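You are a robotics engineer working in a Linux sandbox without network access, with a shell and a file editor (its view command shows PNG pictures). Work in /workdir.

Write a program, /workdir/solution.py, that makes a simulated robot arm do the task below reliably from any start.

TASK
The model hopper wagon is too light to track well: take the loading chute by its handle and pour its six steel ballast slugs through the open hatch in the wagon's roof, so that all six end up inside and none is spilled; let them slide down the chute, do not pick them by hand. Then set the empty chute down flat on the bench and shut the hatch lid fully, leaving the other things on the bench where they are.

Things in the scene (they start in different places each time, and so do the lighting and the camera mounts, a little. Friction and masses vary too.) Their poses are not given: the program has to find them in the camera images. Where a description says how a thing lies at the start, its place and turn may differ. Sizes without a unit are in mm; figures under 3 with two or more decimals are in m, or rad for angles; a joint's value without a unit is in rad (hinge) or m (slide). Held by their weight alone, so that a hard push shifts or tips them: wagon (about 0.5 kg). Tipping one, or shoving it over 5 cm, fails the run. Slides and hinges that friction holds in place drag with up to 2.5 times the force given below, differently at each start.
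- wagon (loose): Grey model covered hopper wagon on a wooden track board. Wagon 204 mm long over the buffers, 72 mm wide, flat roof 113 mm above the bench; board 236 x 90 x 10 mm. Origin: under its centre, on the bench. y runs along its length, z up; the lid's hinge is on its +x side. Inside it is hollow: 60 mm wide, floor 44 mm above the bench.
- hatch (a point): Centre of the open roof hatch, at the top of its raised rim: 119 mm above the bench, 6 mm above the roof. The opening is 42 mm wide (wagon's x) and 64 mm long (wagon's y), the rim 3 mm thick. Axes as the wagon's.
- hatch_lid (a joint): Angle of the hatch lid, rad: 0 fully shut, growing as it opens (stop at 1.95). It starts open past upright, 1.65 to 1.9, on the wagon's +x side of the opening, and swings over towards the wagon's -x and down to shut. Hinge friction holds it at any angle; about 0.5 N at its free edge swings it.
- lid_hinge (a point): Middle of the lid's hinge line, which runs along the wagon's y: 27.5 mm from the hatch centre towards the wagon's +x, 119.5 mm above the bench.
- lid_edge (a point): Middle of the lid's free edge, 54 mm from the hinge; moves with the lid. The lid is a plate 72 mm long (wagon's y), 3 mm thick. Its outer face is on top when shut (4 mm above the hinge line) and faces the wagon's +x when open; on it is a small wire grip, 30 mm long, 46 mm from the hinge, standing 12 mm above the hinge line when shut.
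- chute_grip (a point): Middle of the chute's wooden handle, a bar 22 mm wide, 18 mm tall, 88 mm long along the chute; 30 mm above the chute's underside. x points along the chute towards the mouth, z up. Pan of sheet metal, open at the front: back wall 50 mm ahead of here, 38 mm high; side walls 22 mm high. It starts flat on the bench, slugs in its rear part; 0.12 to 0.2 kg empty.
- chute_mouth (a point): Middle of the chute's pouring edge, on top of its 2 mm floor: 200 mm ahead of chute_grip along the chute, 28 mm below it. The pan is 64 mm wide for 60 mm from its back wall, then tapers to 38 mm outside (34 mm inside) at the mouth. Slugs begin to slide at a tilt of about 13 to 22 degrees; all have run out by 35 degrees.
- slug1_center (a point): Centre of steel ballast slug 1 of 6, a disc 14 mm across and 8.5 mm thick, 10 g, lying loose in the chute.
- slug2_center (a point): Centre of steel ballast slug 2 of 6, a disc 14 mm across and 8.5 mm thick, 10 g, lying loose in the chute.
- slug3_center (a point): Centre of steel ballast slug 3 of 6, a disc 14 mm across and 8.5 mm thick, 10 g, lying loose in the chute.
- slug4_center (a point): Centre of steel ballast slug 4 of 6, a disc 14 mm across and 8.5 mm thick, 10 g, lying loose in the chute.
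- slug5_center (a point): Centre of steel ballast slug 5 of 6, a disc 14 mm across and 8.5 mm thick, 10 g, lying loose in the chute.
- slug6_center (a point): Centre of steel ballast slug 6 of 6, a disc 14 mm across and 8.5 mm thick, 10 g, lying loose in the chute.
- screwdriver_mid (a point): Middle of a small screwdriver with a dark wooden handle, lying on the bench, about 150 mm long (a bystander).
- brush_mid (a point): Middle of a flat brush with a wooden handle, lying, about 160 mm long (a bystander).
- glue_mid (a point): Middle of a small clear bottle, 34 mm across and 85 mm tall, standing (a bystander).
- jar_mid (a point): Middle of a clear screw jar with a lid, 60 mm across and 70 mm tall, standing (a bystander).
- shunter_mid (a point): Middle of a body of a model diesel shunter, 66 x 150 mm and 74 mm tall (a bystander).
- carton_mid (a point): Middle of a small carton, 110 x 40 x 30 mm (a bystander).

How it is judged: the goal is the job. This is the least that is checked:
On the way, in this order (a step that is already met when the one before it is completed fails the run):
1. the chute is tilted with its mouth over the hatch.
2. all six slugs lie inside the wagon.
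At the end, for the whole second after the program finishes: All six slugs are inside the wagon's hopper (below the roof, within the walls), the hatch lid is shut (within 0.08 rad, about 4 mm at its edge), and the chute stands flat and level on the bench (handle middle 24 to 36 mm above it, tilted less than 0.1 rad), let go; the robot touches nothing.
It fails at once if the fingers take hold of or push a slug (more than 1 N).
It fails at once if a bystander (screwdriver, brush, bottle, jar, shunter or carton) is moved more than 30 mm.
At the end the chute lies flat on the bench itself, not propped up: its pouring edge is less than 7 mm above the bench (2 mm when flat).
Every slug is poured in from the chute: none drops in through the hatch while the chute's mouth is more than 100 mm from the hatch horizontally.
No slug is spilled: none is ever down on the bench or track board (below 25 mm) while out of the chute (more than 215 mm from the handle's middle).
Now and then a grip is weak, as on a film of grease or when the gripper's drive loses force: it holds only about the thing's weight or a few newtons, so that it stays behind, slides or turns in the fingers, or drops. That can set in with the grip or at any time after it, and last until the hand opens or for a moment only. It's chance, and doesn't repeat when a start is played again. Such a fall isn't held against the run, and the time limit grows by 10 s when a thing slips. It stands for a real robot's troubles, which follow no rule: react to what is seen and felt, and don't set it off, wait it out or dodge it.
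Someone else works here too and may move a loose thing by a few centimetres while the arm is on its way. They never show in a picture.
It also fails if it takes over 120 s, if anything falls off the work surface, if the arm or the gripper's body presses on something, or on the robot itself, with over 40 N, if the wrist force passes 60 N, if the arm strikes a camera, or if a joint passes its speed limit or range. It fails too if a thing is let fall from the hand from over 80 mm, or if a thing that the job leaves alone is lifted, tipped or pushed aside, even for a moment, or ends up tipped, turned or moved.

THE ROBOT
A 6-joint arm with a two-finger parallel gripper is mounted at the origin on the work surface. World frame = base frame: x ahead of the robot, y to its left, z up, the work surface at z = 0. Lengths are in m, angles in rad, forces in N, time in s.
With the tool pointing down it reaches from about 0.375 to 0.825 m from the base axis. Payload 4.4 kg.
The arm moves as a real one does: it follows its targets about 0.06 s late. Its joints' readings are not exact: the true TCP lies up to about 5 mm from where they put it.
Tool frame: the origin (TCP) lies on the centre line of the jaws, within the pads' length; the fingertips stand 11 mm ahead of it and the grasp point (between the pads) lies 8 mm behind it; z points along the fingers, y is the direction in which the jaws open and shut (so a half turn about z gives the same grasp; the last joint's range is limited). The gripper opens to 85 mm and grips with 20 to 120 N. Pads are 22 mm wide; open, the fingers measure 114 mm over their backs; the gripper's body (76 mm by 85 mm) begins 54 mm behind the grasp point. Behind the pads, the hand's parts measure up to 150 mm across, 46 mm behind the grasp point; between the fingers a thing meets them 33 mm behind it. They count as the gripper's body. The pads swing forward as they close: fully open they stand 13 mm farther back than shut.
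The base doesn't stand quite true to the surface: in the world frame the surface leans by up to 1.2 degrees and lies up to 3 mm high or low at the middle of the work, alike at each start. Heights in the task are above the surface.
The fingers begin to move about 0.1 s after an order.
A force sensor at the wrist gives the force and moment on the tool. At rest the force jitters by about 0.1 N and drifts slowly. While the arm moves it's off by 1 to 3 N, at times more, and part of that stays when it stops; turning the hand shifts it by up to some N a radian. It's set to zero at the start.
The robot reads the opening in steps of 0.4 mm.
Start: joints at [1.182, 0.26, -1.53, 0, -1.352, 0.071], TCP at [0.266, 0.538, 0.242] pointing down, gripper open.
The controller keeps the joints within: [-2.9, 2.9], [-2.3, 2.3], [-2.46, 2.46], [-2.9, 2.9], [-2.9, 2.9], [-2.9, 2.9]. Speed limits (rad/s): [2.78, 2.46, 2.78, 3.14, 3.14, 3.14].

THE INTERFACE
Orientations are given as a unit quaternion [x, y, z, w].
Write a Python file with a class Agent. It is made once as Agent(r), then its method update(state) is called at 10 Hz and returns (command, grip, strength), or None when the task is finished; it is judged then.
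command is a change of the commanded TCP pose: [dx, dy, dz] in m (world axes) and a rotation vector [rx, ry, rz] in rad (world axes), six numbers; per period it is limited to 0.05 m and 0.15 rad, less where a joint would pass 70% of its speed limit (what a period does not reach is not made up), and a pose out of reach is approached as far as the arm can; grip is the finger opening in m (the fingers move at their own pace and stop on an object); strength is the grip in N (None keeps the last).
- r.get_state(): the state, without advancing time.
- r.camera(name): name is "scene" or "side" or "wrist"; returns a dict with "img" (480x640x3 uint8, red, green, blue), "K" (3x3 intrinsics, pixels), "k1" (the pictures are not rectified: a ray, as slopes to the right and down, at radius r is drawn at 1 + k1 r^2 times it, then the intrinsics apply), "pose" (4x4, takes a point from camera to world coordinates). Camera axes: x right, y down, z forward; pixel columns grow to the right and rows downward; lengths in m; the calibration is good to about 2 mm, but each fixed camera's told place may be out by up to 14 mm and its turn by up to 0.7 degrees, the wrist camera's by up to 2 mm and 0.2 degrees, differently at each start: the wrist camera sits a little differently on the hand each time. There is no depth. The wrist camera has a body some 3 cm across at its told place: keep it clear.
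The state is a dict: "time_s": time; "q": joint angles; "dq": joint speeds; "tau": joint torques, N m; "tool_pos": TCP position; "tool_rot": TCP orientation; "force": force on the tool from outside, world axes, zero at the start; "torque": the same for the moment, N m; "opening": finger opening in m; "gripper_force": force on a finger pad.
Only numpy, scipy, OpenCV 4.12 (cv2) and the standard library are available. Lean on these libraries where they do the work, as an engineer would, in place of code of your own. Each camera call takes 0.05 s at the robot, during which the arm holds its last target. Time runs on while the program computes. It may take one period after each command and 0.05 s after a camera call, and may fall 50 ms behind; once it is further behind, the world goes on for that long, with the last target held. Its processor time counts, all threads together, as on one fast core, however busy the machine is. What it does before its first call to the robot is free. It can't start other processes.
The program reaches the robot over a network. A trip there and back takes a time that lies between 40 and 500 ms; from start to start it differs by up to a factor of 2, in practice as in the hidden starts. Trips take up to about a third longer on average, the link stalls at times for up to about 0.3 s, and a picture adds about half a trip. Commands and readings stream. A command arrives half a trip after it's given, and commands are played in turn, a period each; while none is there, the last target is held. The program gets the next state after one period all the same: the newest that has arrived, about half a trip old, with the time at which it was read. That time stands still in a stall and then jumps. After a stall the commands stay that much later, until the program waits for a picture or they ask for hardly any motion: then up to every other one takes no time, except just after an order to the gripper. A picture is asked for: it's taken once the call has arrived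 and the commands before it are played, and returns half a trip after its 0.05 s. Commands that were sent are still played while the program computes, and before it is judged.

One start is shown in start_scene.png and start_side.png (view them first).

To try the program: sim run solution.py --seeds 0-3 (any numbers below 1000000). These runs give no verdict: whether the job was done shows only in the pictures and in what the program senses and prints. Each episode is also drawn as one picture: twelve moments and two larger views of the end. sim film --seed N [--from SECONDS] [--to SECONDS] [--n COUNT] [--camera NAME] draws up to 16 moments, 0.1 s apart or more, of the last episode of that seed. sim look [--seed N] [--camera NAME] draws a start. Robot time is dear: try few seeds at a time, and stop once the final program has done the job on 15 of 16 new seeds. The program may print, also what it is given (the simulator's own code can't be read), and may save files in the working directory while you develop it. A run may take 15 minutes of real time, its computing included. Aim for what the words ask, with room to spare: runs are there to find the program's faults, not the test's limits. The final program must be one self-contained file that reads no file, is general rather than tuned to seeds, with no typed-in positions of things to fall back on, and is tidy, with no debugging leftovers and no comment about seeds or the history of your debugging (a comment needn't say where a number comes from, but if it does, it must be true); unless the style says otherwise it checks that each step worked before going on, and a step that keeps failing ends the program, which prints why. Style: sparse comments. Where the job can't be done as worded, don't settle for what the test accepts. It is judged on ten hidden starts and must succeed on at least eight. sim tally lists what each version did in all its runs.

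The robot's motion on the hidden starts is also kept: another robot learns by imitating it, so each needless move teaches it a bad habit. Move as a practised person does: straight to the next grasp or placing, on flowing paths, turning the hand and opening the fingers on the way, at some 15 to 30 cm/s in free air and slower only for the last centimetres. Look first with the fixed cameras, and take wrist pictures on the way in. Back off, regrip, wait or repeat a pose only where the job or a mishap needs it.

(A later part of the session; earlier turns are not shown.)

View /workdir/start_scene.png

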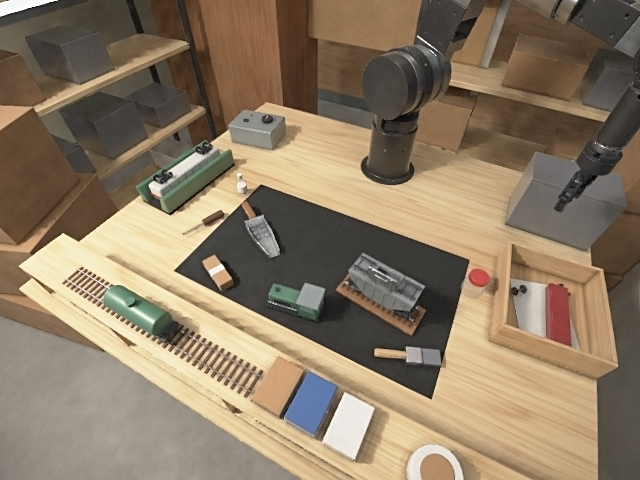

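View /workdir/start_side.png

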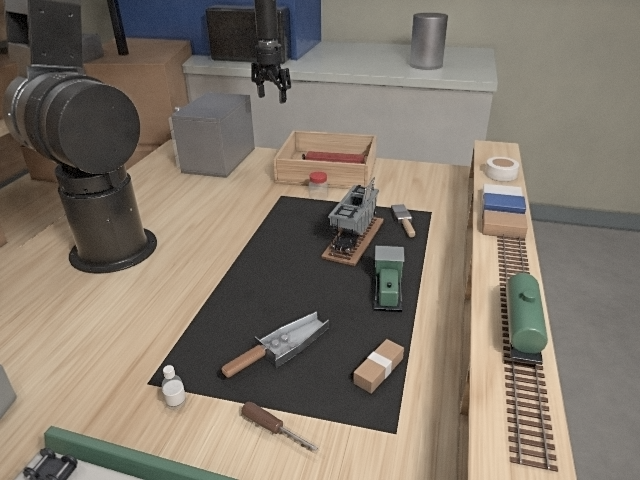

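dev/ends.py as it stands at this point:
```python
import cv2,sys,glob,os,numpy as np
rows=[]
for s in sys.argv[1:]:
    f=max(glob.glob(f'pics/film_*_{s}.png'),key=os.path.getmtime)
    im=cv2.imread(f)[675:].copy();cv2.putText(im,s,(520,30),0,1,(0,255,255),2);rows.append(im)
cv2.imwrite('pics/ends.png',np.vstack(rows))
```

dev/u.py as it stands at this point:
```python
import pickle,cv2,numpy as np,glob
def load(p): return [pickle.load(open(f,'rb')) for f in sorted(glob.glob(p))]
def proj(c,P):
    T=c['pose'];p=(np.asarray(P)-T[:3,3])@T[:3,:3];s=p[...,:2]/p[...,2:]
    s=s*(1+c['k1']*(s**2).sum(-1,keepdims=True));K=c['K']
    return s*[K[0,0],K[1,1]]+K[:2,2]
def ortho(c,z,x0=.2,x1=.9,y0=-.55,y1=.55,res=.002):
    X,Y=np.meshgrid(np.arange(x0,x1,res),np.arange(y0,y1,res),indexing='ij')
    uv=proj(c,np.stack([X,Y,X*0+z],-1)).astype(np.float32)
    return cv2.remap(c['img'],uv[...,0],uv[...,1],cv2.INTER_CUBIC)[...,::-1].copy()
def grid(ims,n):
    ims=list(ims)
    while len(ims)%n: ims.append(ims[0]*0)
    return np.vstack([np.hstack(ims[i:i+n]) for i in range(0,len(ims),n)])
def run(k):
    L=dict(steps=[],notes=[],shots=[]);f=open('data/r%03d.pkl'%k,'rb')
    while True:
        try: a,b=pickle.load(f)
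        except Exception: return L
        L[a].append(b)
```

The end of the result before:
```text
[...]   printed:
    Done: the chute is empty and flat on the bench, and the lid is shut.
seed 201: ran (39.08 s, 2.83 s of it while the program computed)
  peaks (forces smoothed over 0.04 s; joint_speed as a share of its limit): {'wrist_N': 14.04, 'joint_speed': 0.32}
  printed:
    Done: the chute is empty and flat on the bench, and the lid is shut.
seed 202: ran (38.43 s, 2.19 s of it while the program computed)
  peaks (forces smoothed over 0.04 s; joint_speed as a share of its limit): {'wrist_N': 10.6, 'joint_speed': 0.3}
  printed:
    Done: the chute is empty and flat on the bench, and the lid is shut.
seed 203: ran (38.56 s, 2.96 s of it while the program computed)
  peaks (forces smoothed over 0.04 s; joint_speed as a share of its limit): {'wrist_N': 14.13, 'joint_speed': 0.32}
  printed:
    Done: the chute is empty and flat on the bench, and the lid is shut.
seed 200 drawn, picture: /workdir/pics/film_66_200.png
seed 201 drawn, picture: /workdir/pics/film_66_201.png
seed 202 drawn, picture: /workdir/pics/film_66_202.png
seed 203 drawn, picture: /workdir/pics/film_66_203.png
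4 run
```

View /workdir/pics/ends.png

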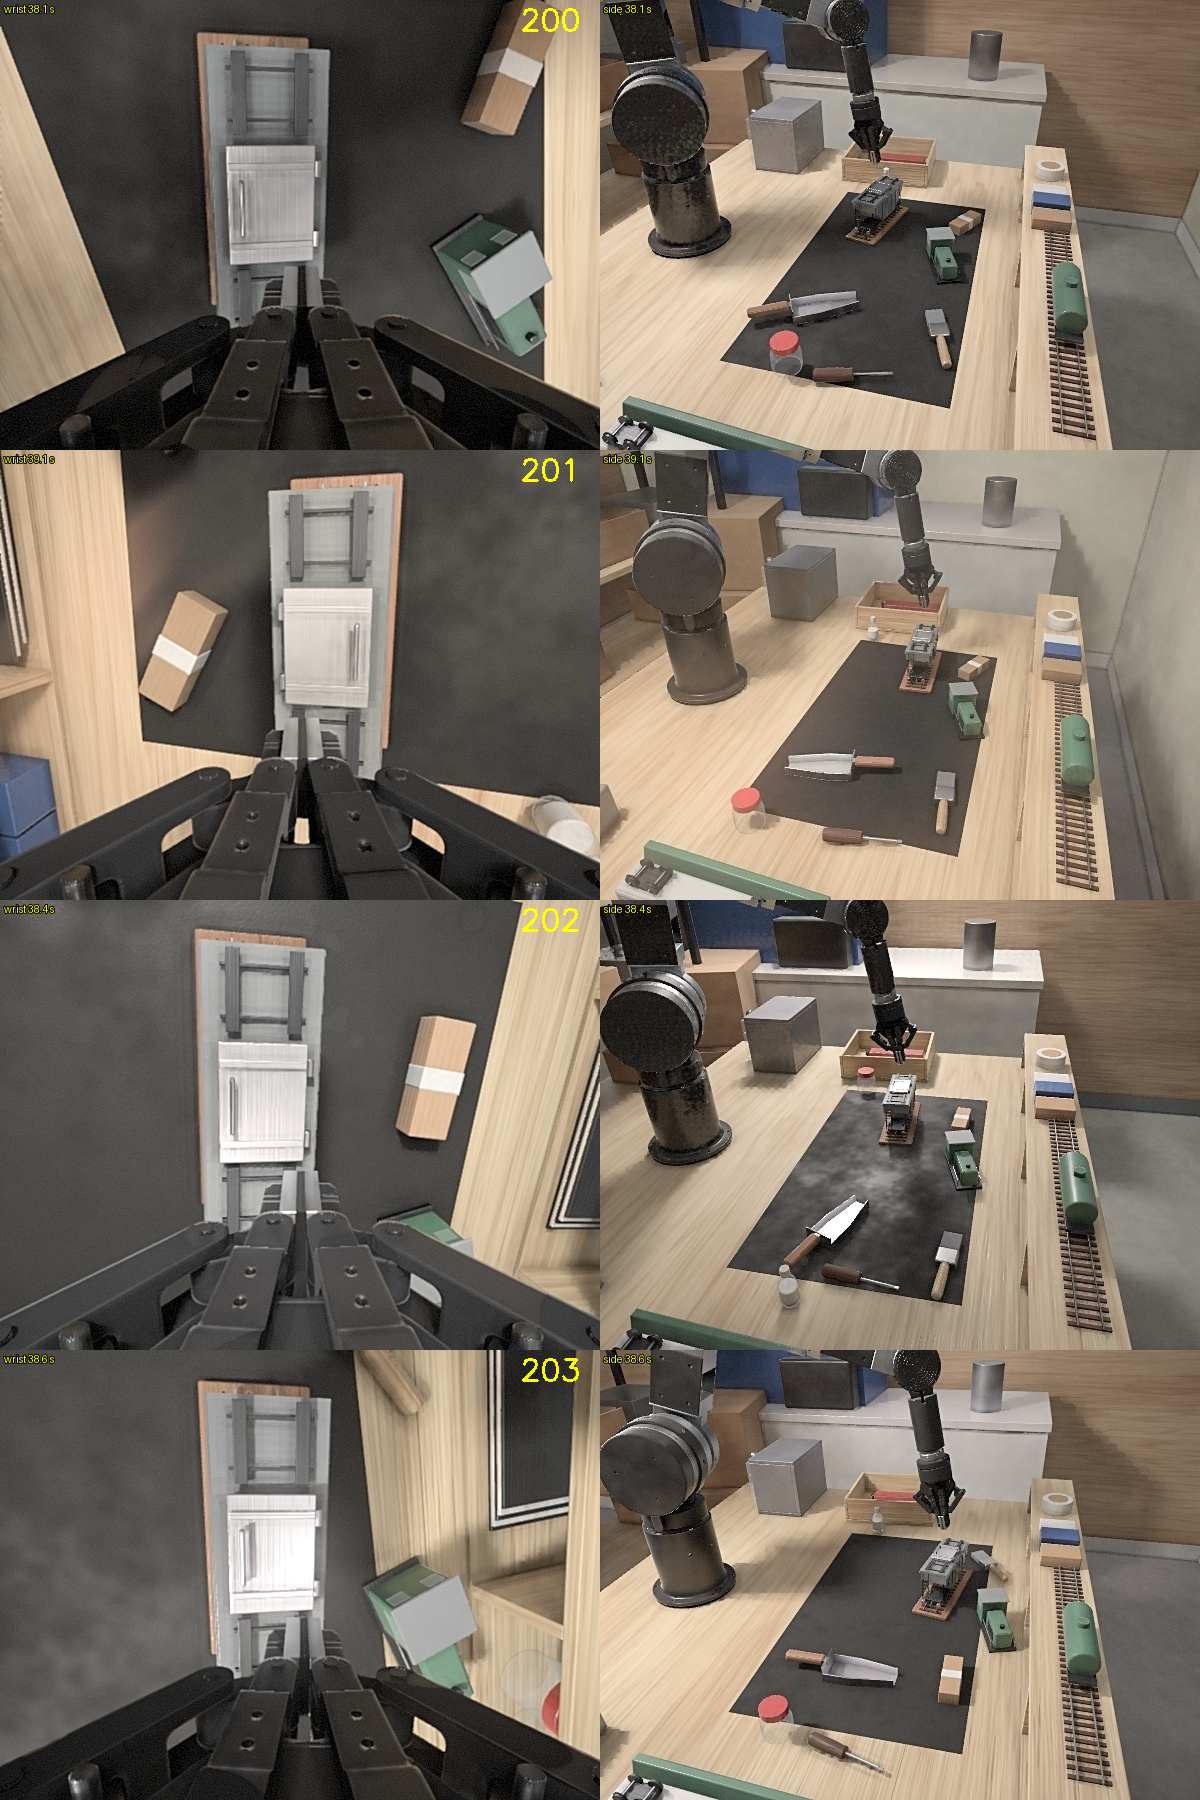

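```bash
cd /workdir; sim film --seed 202 --from 31.2 --to 35.7 --n 16 --camera side; python3 - <<'E'
import cv2,numpy as np,glob,os
im=cv2.imread(max(glob.glob('pics/part_*_202.png'),key=os.path.getmtime));print(im.shape)
t=[im[r*225:(r+1)*225,c*300:(c+1)*300][60:130,120:180] for r in range(4) for c in range(4)]
t=[cv2.resize(x,None,fx=5,fy=5,interpolation=cv2.INTER_CUBIC) for x in t]
cv2.imwrite('pics/v2.png',np.vstack([np.hstack(t[i:i+4]) for i in range(0,16,4)]))
E
```

View /workdir/pics/v2.png

```text
picture: /workdir/pics/part_7_202.png
(900, 1200, 3)
```

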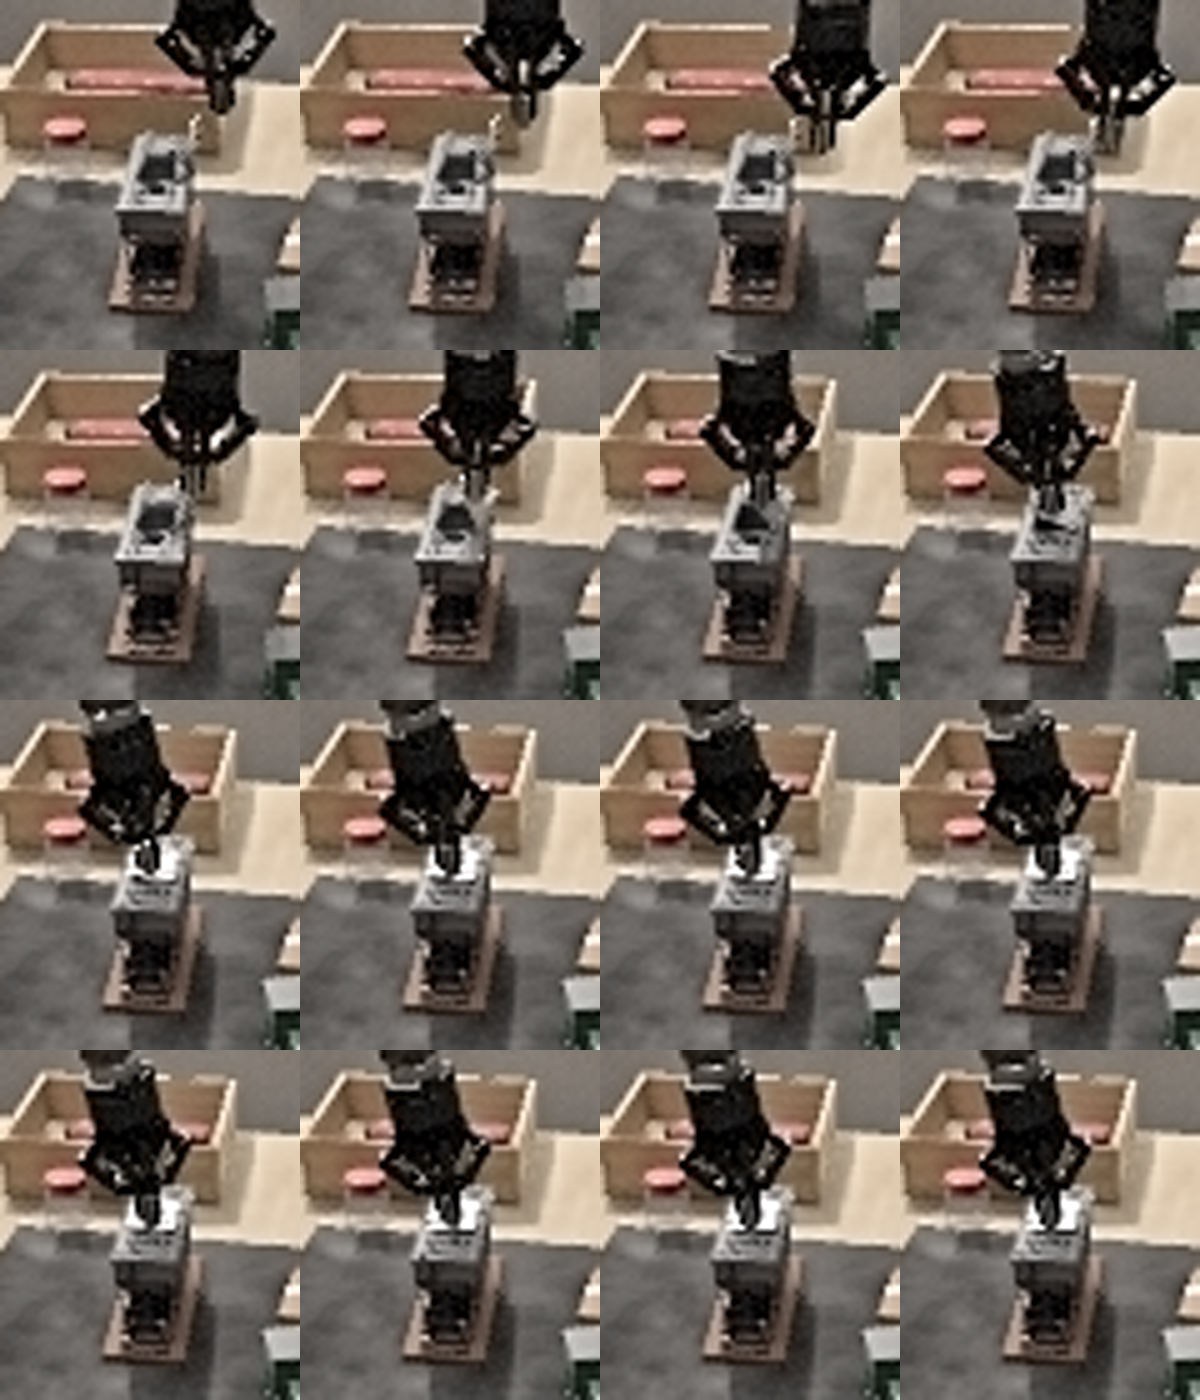

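```bash
cd /workdir; sim run solution.py --seeds 204-207; python3 dev/ends.py 204 205 206 207
```

View /workdir/pics/ends.png

```text
seed 204: ran (37.27 s, 2.27 s of it while the program computed)
  peaks (forces smoothed over 0.04 s; joint_speed as a share of its limit): {'wrist_N': 13.74, 'joint_speed': 0.37}
  printed:
    Done: the chute is empty and flat on the bench, and the lid is shut.
seed 205: ran (42.43 s, 2.42 s of it while the program computed)
  peaks (forces smoothed over 0.04 s; joint_speed as a share of its limit): {'wrist_N': 22.44, 'joint_speed': 0.37}; upsets: ['wagon was moved 21 mm at 4.7 s']
  printed:
    Done: the chute is empty and flat on the bench, and the lid is shut.
seed 206: ran (43.13 s, 3.0 s of it while the program computed)
  peaks (forces smoothed over 0.04 s; joint_speed as a share of its limit): {'wrist_N': 32.06, 'joint_speed': 0.29}
  printed:
    Done: the chute is empty and flat on the bench, and the lid is shut.
seed 207: ran (37.67 s, 2.62 s of it while the program computed)
  peaks (forces smoothed over 0.04 s; joint_speed as a share of its limit): {'wrist_N': 17.53, 'joint_speed': 0.25}; upsets: ['wagon was moved 16 mm at 3.7 s']
  printed:
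    Done: the chute is empty and flat on the bench, and the lid is shut.
seed 204 drawn, picture: /workdir/pics/film_70_204.png
seed 205 drawn, picture: /workdir/pics/film_70_205.png
seed 206 drawn, picture: /workdir/pics/film_70_206.png
seed 207 drawn, picture: /workdir/pics/film_70_207.png
4 run
```

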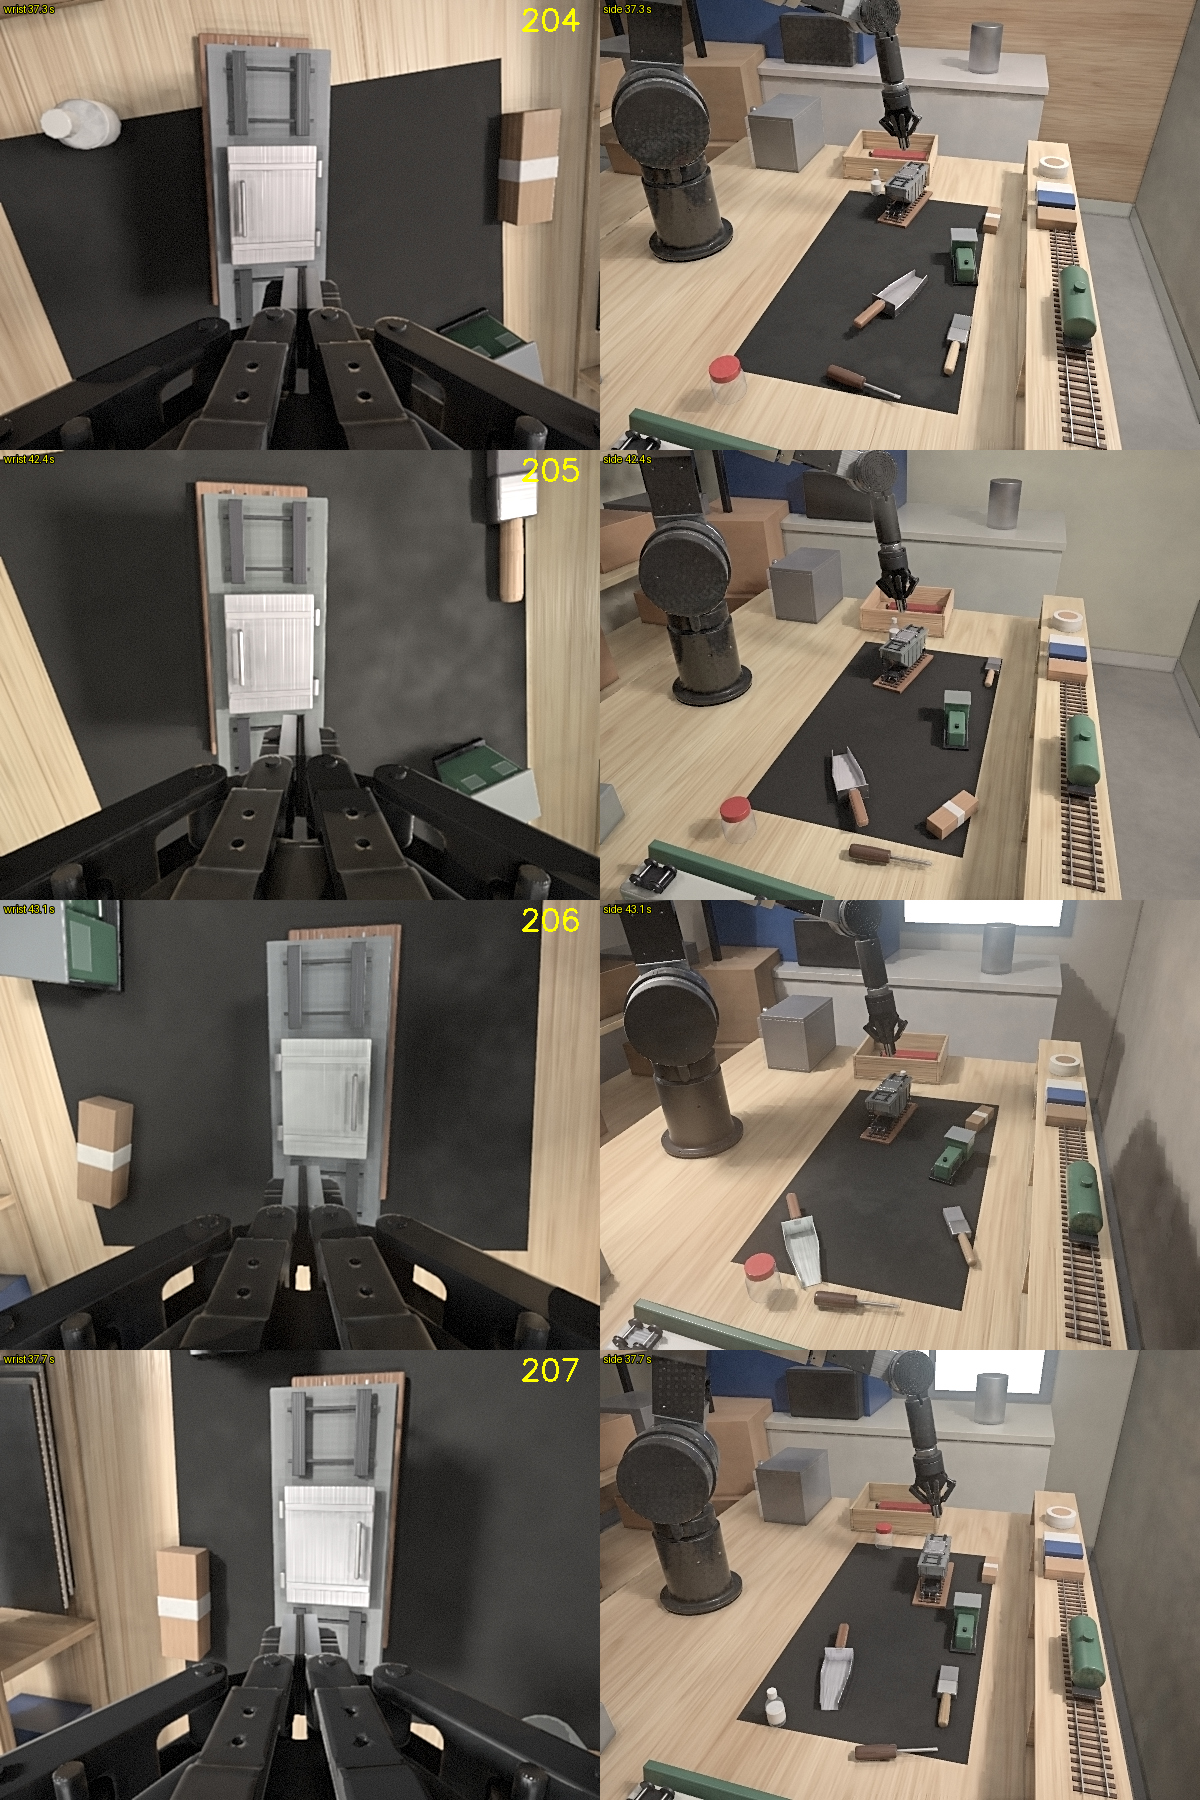

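```bash
cd /workdir; sim run dev/dev.py --seeds 206 | grep -v "^    [0-9.]* \(glance\|plan\|lid\)"; python3 - <<'E'
import sys;sys.path.insert(0,'dev')
from u import *
np.set_printoptions(precision=1,suppress=True)
L=run(32)
for st,p,o in L['steps']:
    if np.linalg.norm(st['force'])>10: print('%.2f'%st['time_s'],p[:3]*1e3,st['tool_pos']*1e3,st['force'],'%.1f %.0f'%(st['opening']*1e3,st['gripper_force']))
E
sim run solution.py --seeds 208-211; python3 dev/ends.py 208 209 210 211
```

View /workdir/pics/ends.png

```text
seed 206: ran (43.28 s, 3.55 s of it while the program computed)
  peaks (forces smoothed over 0.04 s; joint_speed as a share of its limit): {'wrist_N': 26.96, 'joint_speed': 0.29}
  printed:
    log 32
    8.2 chute [392.4 -244.6 -4.5 | -55.9 -0.4 -0.0] 67 0.957 from [390.0 -225.0 0.0 | -56.0 0.0 0.0]
    12.0 hand [-0.8 -0.7 -0.3 | 0.2 0.0 0.0] 38 0.95
    17.1 hand [-1.2 -0.2 -2.3 | 0.3 0.4 0.0] 37 0.902
    17.1 wagon [484.3 204.6 -3.1 | -6.4 0.0 0.0] 103 0.817 from [486.8 194.9 -0.0 | -7.6 -0.0 -0.0]
    17.8 wagon [484.4 204.5 -3.3 | -6.4 0.0 0.0] 101 0.802 from [484.3 204.6 -3.1 | -6.4 0.0 0.0]
    22.9 hand [-1.1 -0.8 -1.1 | 0.1 0.9 0.0] 39 0.975 mouth [-2.2 15.4 129.4 | -85.2 37.5 -0.1]
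    29.4 creep True -1.97 1
    31.4 chute [392.4 -244.0 -4.2 | -56.1 -0.2 0.1] 69 1 from [392.3 -244.5 -4.4 | -55.9 0.0 0.0]
    35.0 wagon [483.3 204.5 -6.0 | -6.6 0.0 0.0] 154 0.815 from [484.4 204.5 -3.3 | -6.4 0.0 0.0]
    40.1 creep True -4.02 2.13
    41.7 wagon [483.3 203.7 -6.7 | -6.3 0.0 0.0] 154 0.901 from [483.3 204.5 -6.0 | -6.6 0.0 0.0]
    Done: the chute is empty and flat on the bench, and the lid is shut.
seed 206 drawn, picture: /workdir/pics/film_71_206.png
1 run
10.72 [ 403.5 -261.    19.7] [ 404.1 -260.9   20. ] [-2.7  6.8 21.9] 20.3 107
10.82 [ 403.5 -261.    23.1] [ 404.  -260.9   20. ] [-2.9  9.1 25. ] 20.3 107
10.92 [ 403.5 -261.    28.8] [ 404.  -260.9   20. ] [-3.   8.9 25.2] 20.3 107
10.97 [ 403.5 -261.    34.6] [ 404.  -260.9   20. ] [-3.   9.2 25.4] 20.3 107
10.97 [ 403.5 -261.    37.9] [ 404.  -260.9   20. ] [-3.   9.2 25.4] 20.3 107
11.19 [ 403.5 -261.    38.8] [ 404.  -260.9   20. ] [-3.1  9.1 25.2] 20.3 107
11.32 [ 403.5 -261.    38.8] [ 404.1 -260.9   20.1] [-1.8  4.  15.6] 20.3 107
40.08 [481.7 234.8 129.5] [482.1 235.3 130.1] [-3.3  0.5  9.8] 0.0 5
40.15 [481.6 234.4 133.9] [482.1 235.3 129.9] [-5.2  1.2 13.1] 0.0 7
40.25 [481.6 233.5 142.5] [482.1 235.4 129.9] [-5.6  1.  13.9] 0.0 7
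40.35 [481.4 232.3 154.4] [482.1 235.4 129.9] [-5.9  0.9 13.9] 0.0 7
40.43 [481.3 231.  167.4] [482.1 235.4 129.9] [-5.7  1.  13.9] 0.0 7
40.56 [481.2 229.6 180.4] [482.1 235.4 129.9] [-5.7  0.8 13.9] 0.0 7
40.61 [481.1 228.4 192.3] [482.1 235.4 129.9] [-5.7  1.  14. ] 0.0 7
40.69 [481.  227.5 200.9] [482.1 235.3 130. ] [-4.3  1.6 12.1] 0.0 6
seed 208: ran (38.41 s, 2.27 s of it while the program computed)
  peaks (forces smoothed over 0.04 s; joint_speed as a share of its limit): {'wrist_N': 12.71, 'joint_speed': 0.39}
  printed:
    Done: the chute is empty and flat on the bench, and the lid is shut.
seed 209: ran (33.93 s, 2.54 s of it while the program computed)
  peaks (forces smoothed over 0.04 s; joint_speed as a share of its limit): {'wrist_N': 8.57, 'joint_speed': 0.48}
  printed:
    Done: the chute is empty and flat on the bench, and the lid is shut.
seed 210: ran (39.2 s, 2.46 s of it while the program computed)
  peaks (forces smoothed over 0.04 s; joint_speed as a share of its limit): {'wrist_N': 21.46, 'joint_speed': 0.37}
  printed:
    Done: the chute is empty and flat on the bench, and the lid is shut.
seed 211: ran (35.24 s, 2.43 s of it while the program computed)
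  peaks (forces smoothed over 0.04 s; joint_speed as a share of its limit): {'wrist_N': 15.3, 'joint_speed': 0.47}; upsets: ['wagon was moved 22 mm at 4.2 s']
  printed:
    Done: the chute is empty and flat on the bench, and the lid is shut.
seed 208 drawn, picture: /workdir/pics/film_75_208.png
seed 209 drawn, picture: /workdir/pics/film_75_209.png
seed 210 drawn, picture: /workdir/pics/film_75_210.png
seed 211 drawn, picture: /workdir/pics/film_75_211.png
4 run
```

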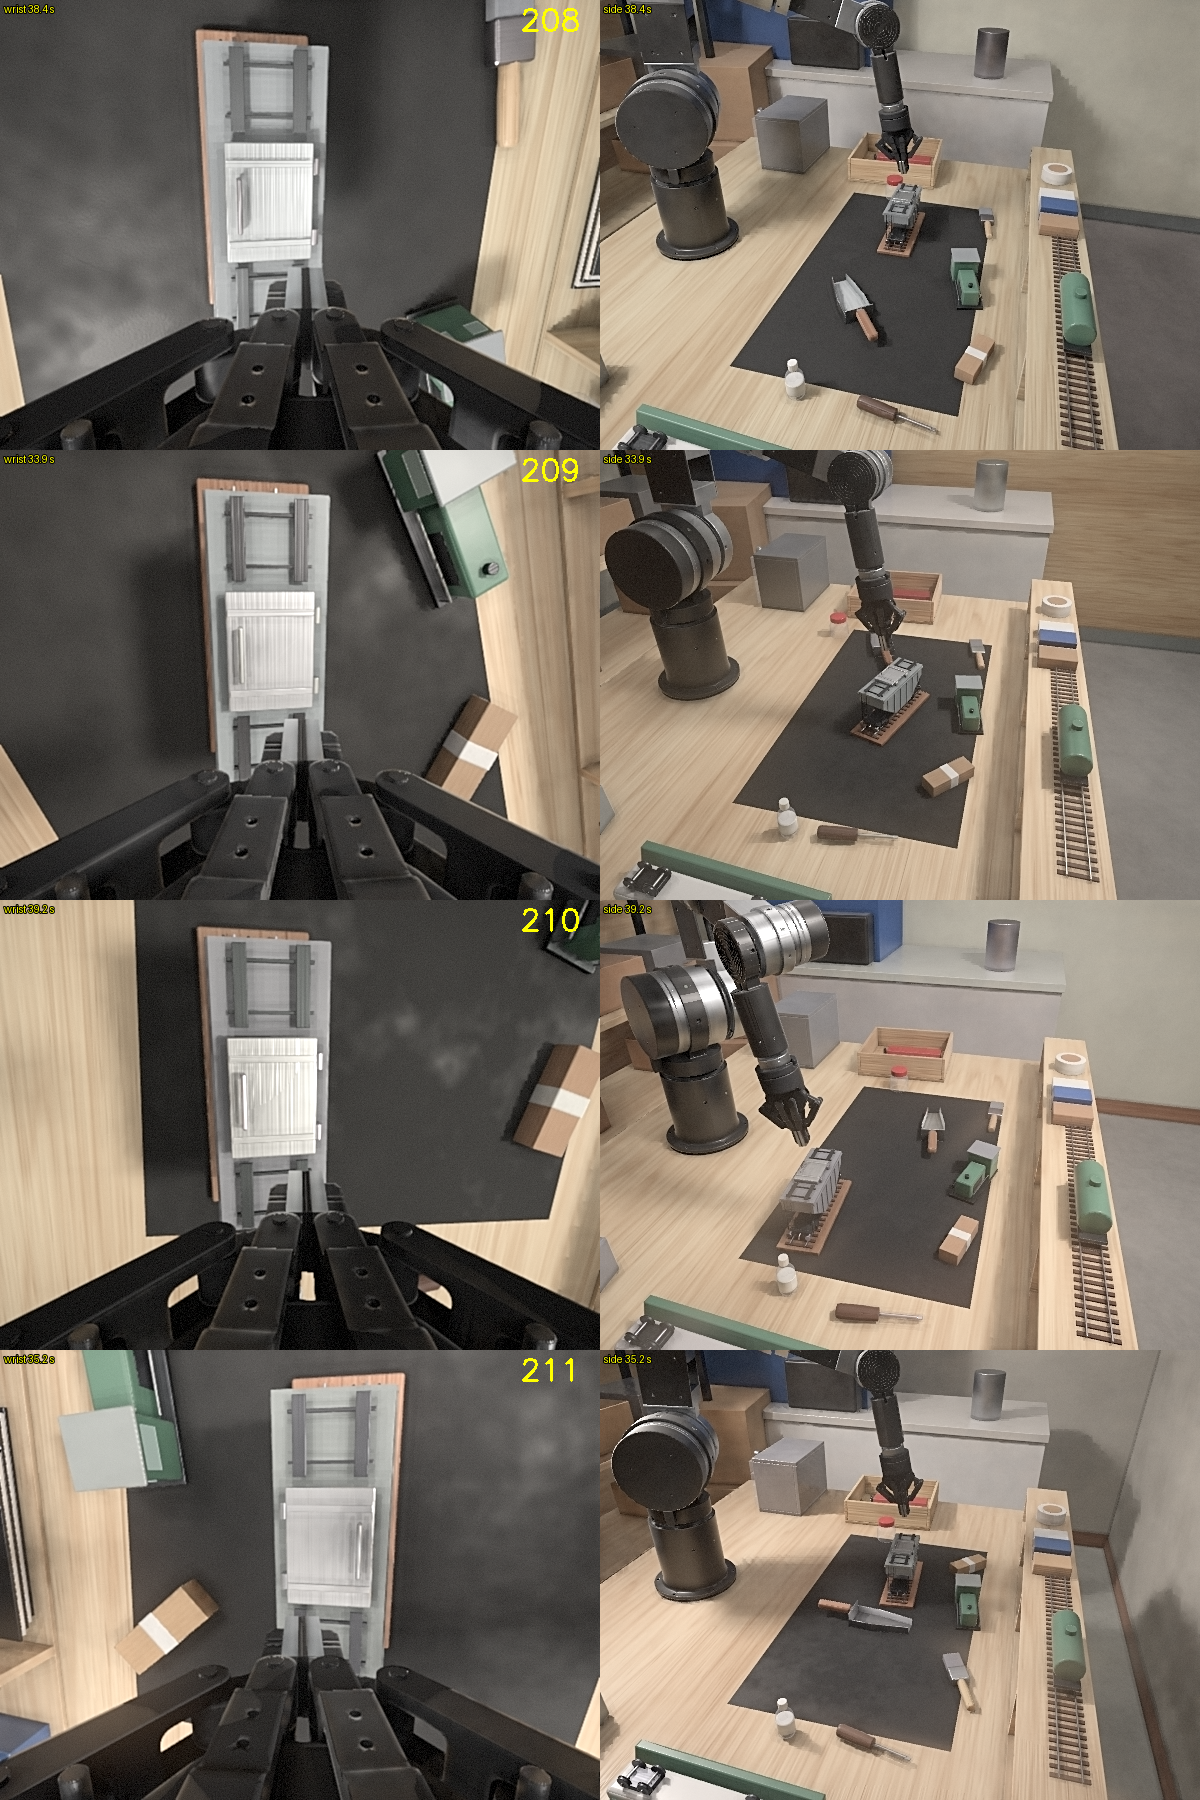

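```bash
cd /workdir; sim run solution.py --seeds 212-215; python3 dev/ends.py 212 213 214 215; sim tally | tail -12
```

View /workdir/pics/ends.png

```text
seed 212: ran (41.25 s, 3.42 s of it while the program computed)
  peaks (forces smoothed over 0.04 s; joint_speed as a share of its limit): {'wrist_N': 22.91, 'joint_speed': 0.54}
  printed:
    Done: the chute is empty and flat on the bench, and the lid is shut.
seed 213: ran (39.68 s, 3.0 s of it while the program computed)
  peaks (forces smoothed over 0.04 s; joint_speed as a share of its limit): {'wrist_N': 11.32, 'joint_speed': 0.48}
  printed:
    Done: the chute is empty and flat on the bench, and the lid is shut.
seed 214: ran (38.73 s, 3.86 s of it while the program computed)
  peaks (forces smoothed over 0.04 s; joint_speed as a share of its limit): {'wrist_N': 28.5, 'joint_speed': 0.47}; upsets: ['wagon was moved 24 mm at 5.1 s']
  printed:
    Done: the chute is empty and flat on the bench, and the lid is shut.
seed 215: ran (40.5 s, 2.98 s of it while the program computed)
  peaks (forces smoothed over 0.04 s; joint_speed as a share of its limit): {'wrist_N': 21.64, 'joint_speed': 0.37}; upsets: ['wagon was moved 25 mm at 4.8 s']
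  printed:
    Done: the chute is empty and flat on the bench, and the lid is shut.
seed 212 drawn, picture: /workdir/pics/film_79_212.png
seed 213 drawn, picture: /workdir/pics/film_79_213.png
seed 214 drawn, picture: /workdir/pics/film_79_214.png
seed 215 drawn, picture: /workdir/pics/film_79_215.png
4 run
version 6, dev/dev.py: 4 runs, on seeds 1,9,14-15; peak wrist force 23 N, highest fall 66 mm, largest shift of a thing to be left alone 0 mm
version 7, dev/dev.py: 4 runs, on seeds 9,16-18; peak wrist force 33 N, highest fall 63 mm, largest shift of a thing to be left alone 6 mm
version 8, dev/dev.py: 4 runs, on seeds 9,19-21; peak wrist force 19 N, highest fall 63 mm, largest shift of a thing to be left alone 0 mm
version 9, dev/dev.py: 8 runs, on seeds 22-29; peak wrist force 23 N, highest fall 65 mm, largest shift of a thing to be left alone 0 mm
version 10, dev/f1.py: 1 runs, on seeds 30; peak wrist force 61 N, highest fall 51 mm, largest shift of a thing to be left alone 0 mm
version 11, dev/f2.py: 1 runs, on seeds 31; peak wrist force 16 N, highest fall 65 mm, largest shift of a thing to be left alone 0 mm
version 12, dev/f3.py: 1 runs, on seeds 32; peak wrist force 14 N, highest fall 52 mm, largest shift of a thing to be left alone 0 mm
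version 13, solution.py: 12 runs, on seeds 100-111; peak wrist force 37 N, highest fall 65 mm, largest shift of a thing to be left alone 0 mm
version 14, dev/dev.py: 1 runs, on seeds 110; peak wrist force 36 N, highest fall 58 mm, largest shift of a thing to be left alone 0 mm
version 15, dev/dev.py: 1 runs, on seeds 110; peak wrist force 20 N, highest fall 64 mm, largest shift of a thing to be left alone 0 mm
version 16, solution.py as it stands: 16 runs, on seeds 200-215; peak wrist force 32 N, highest fall 68 mm, largest shift of a thing to be left alone 0 mm
version 17, dev/dev.py: 1 runs, on seeds 206; peak wrist force 27 N, highest fall 60 mm, largest shift of a thing to be left alone 0 mm
```

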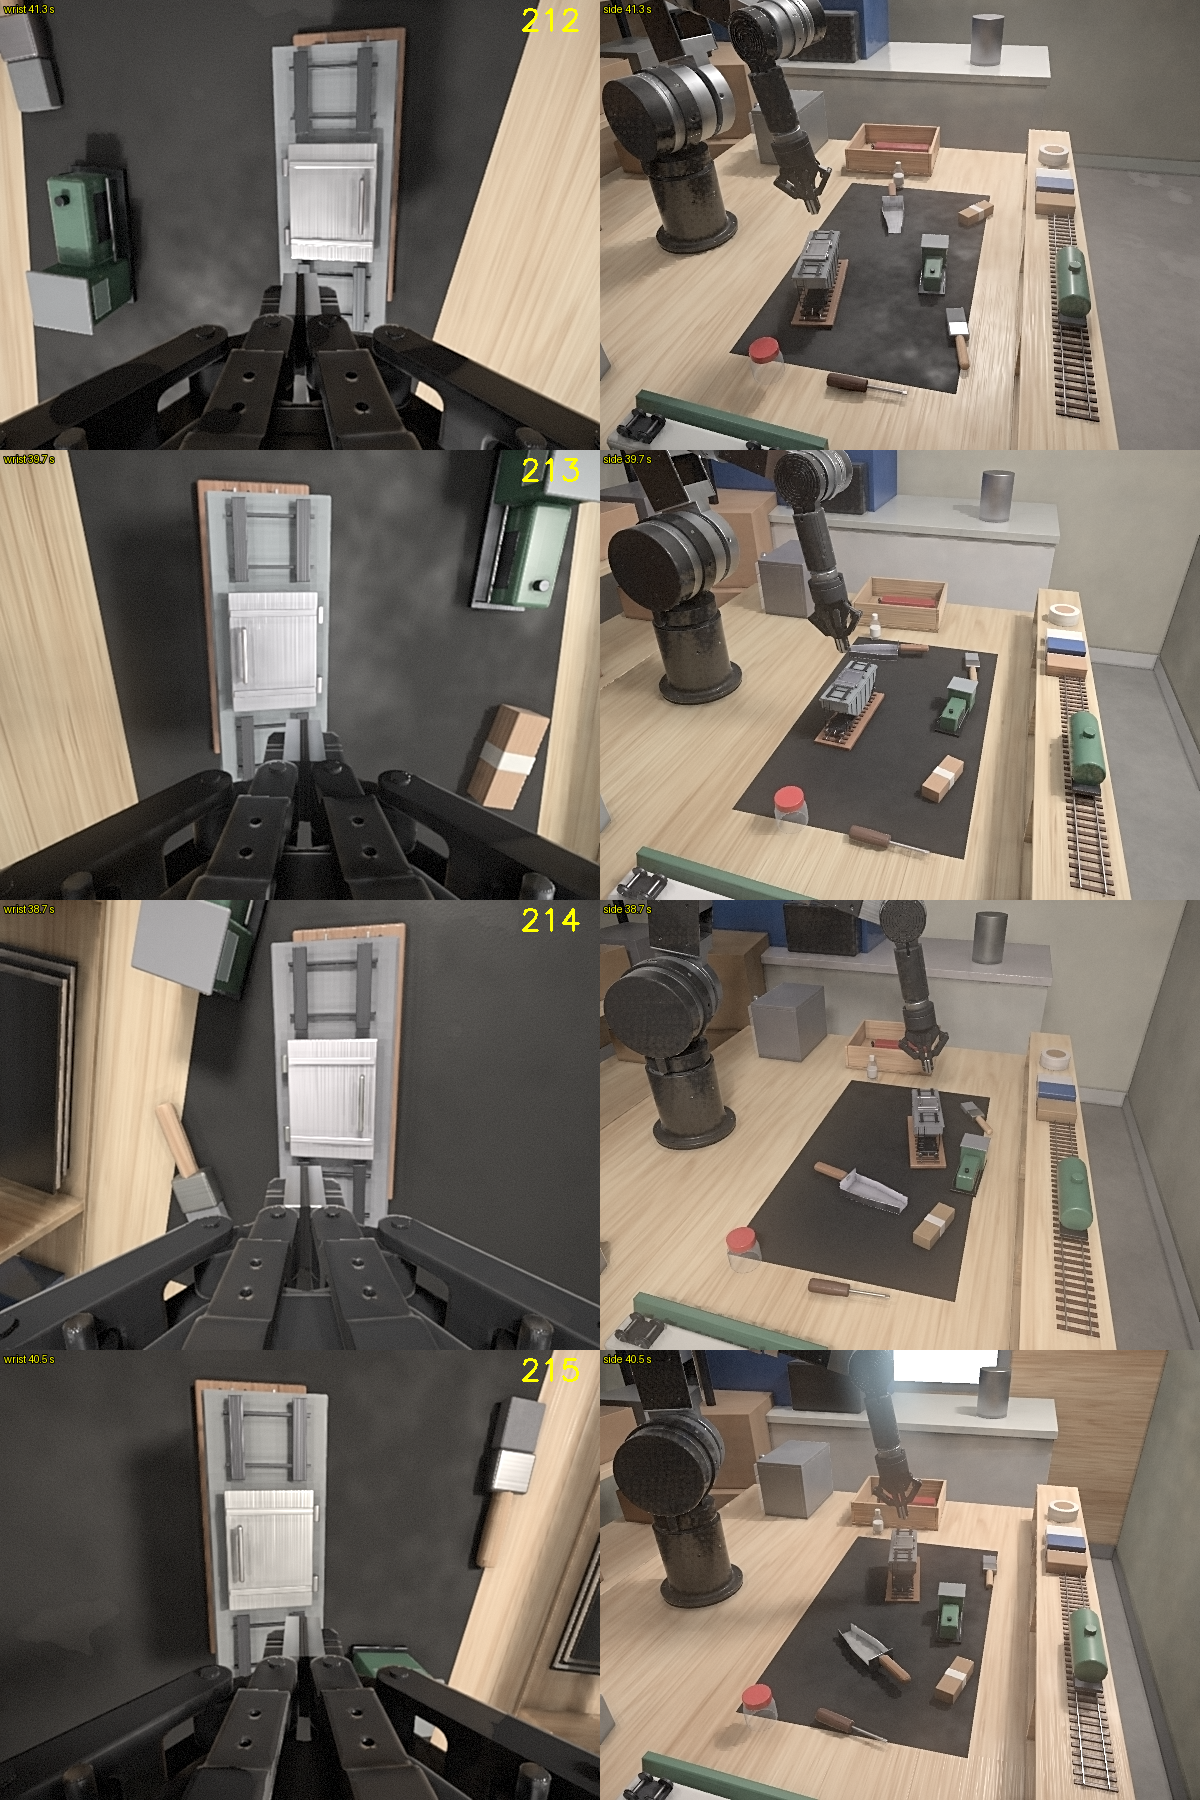

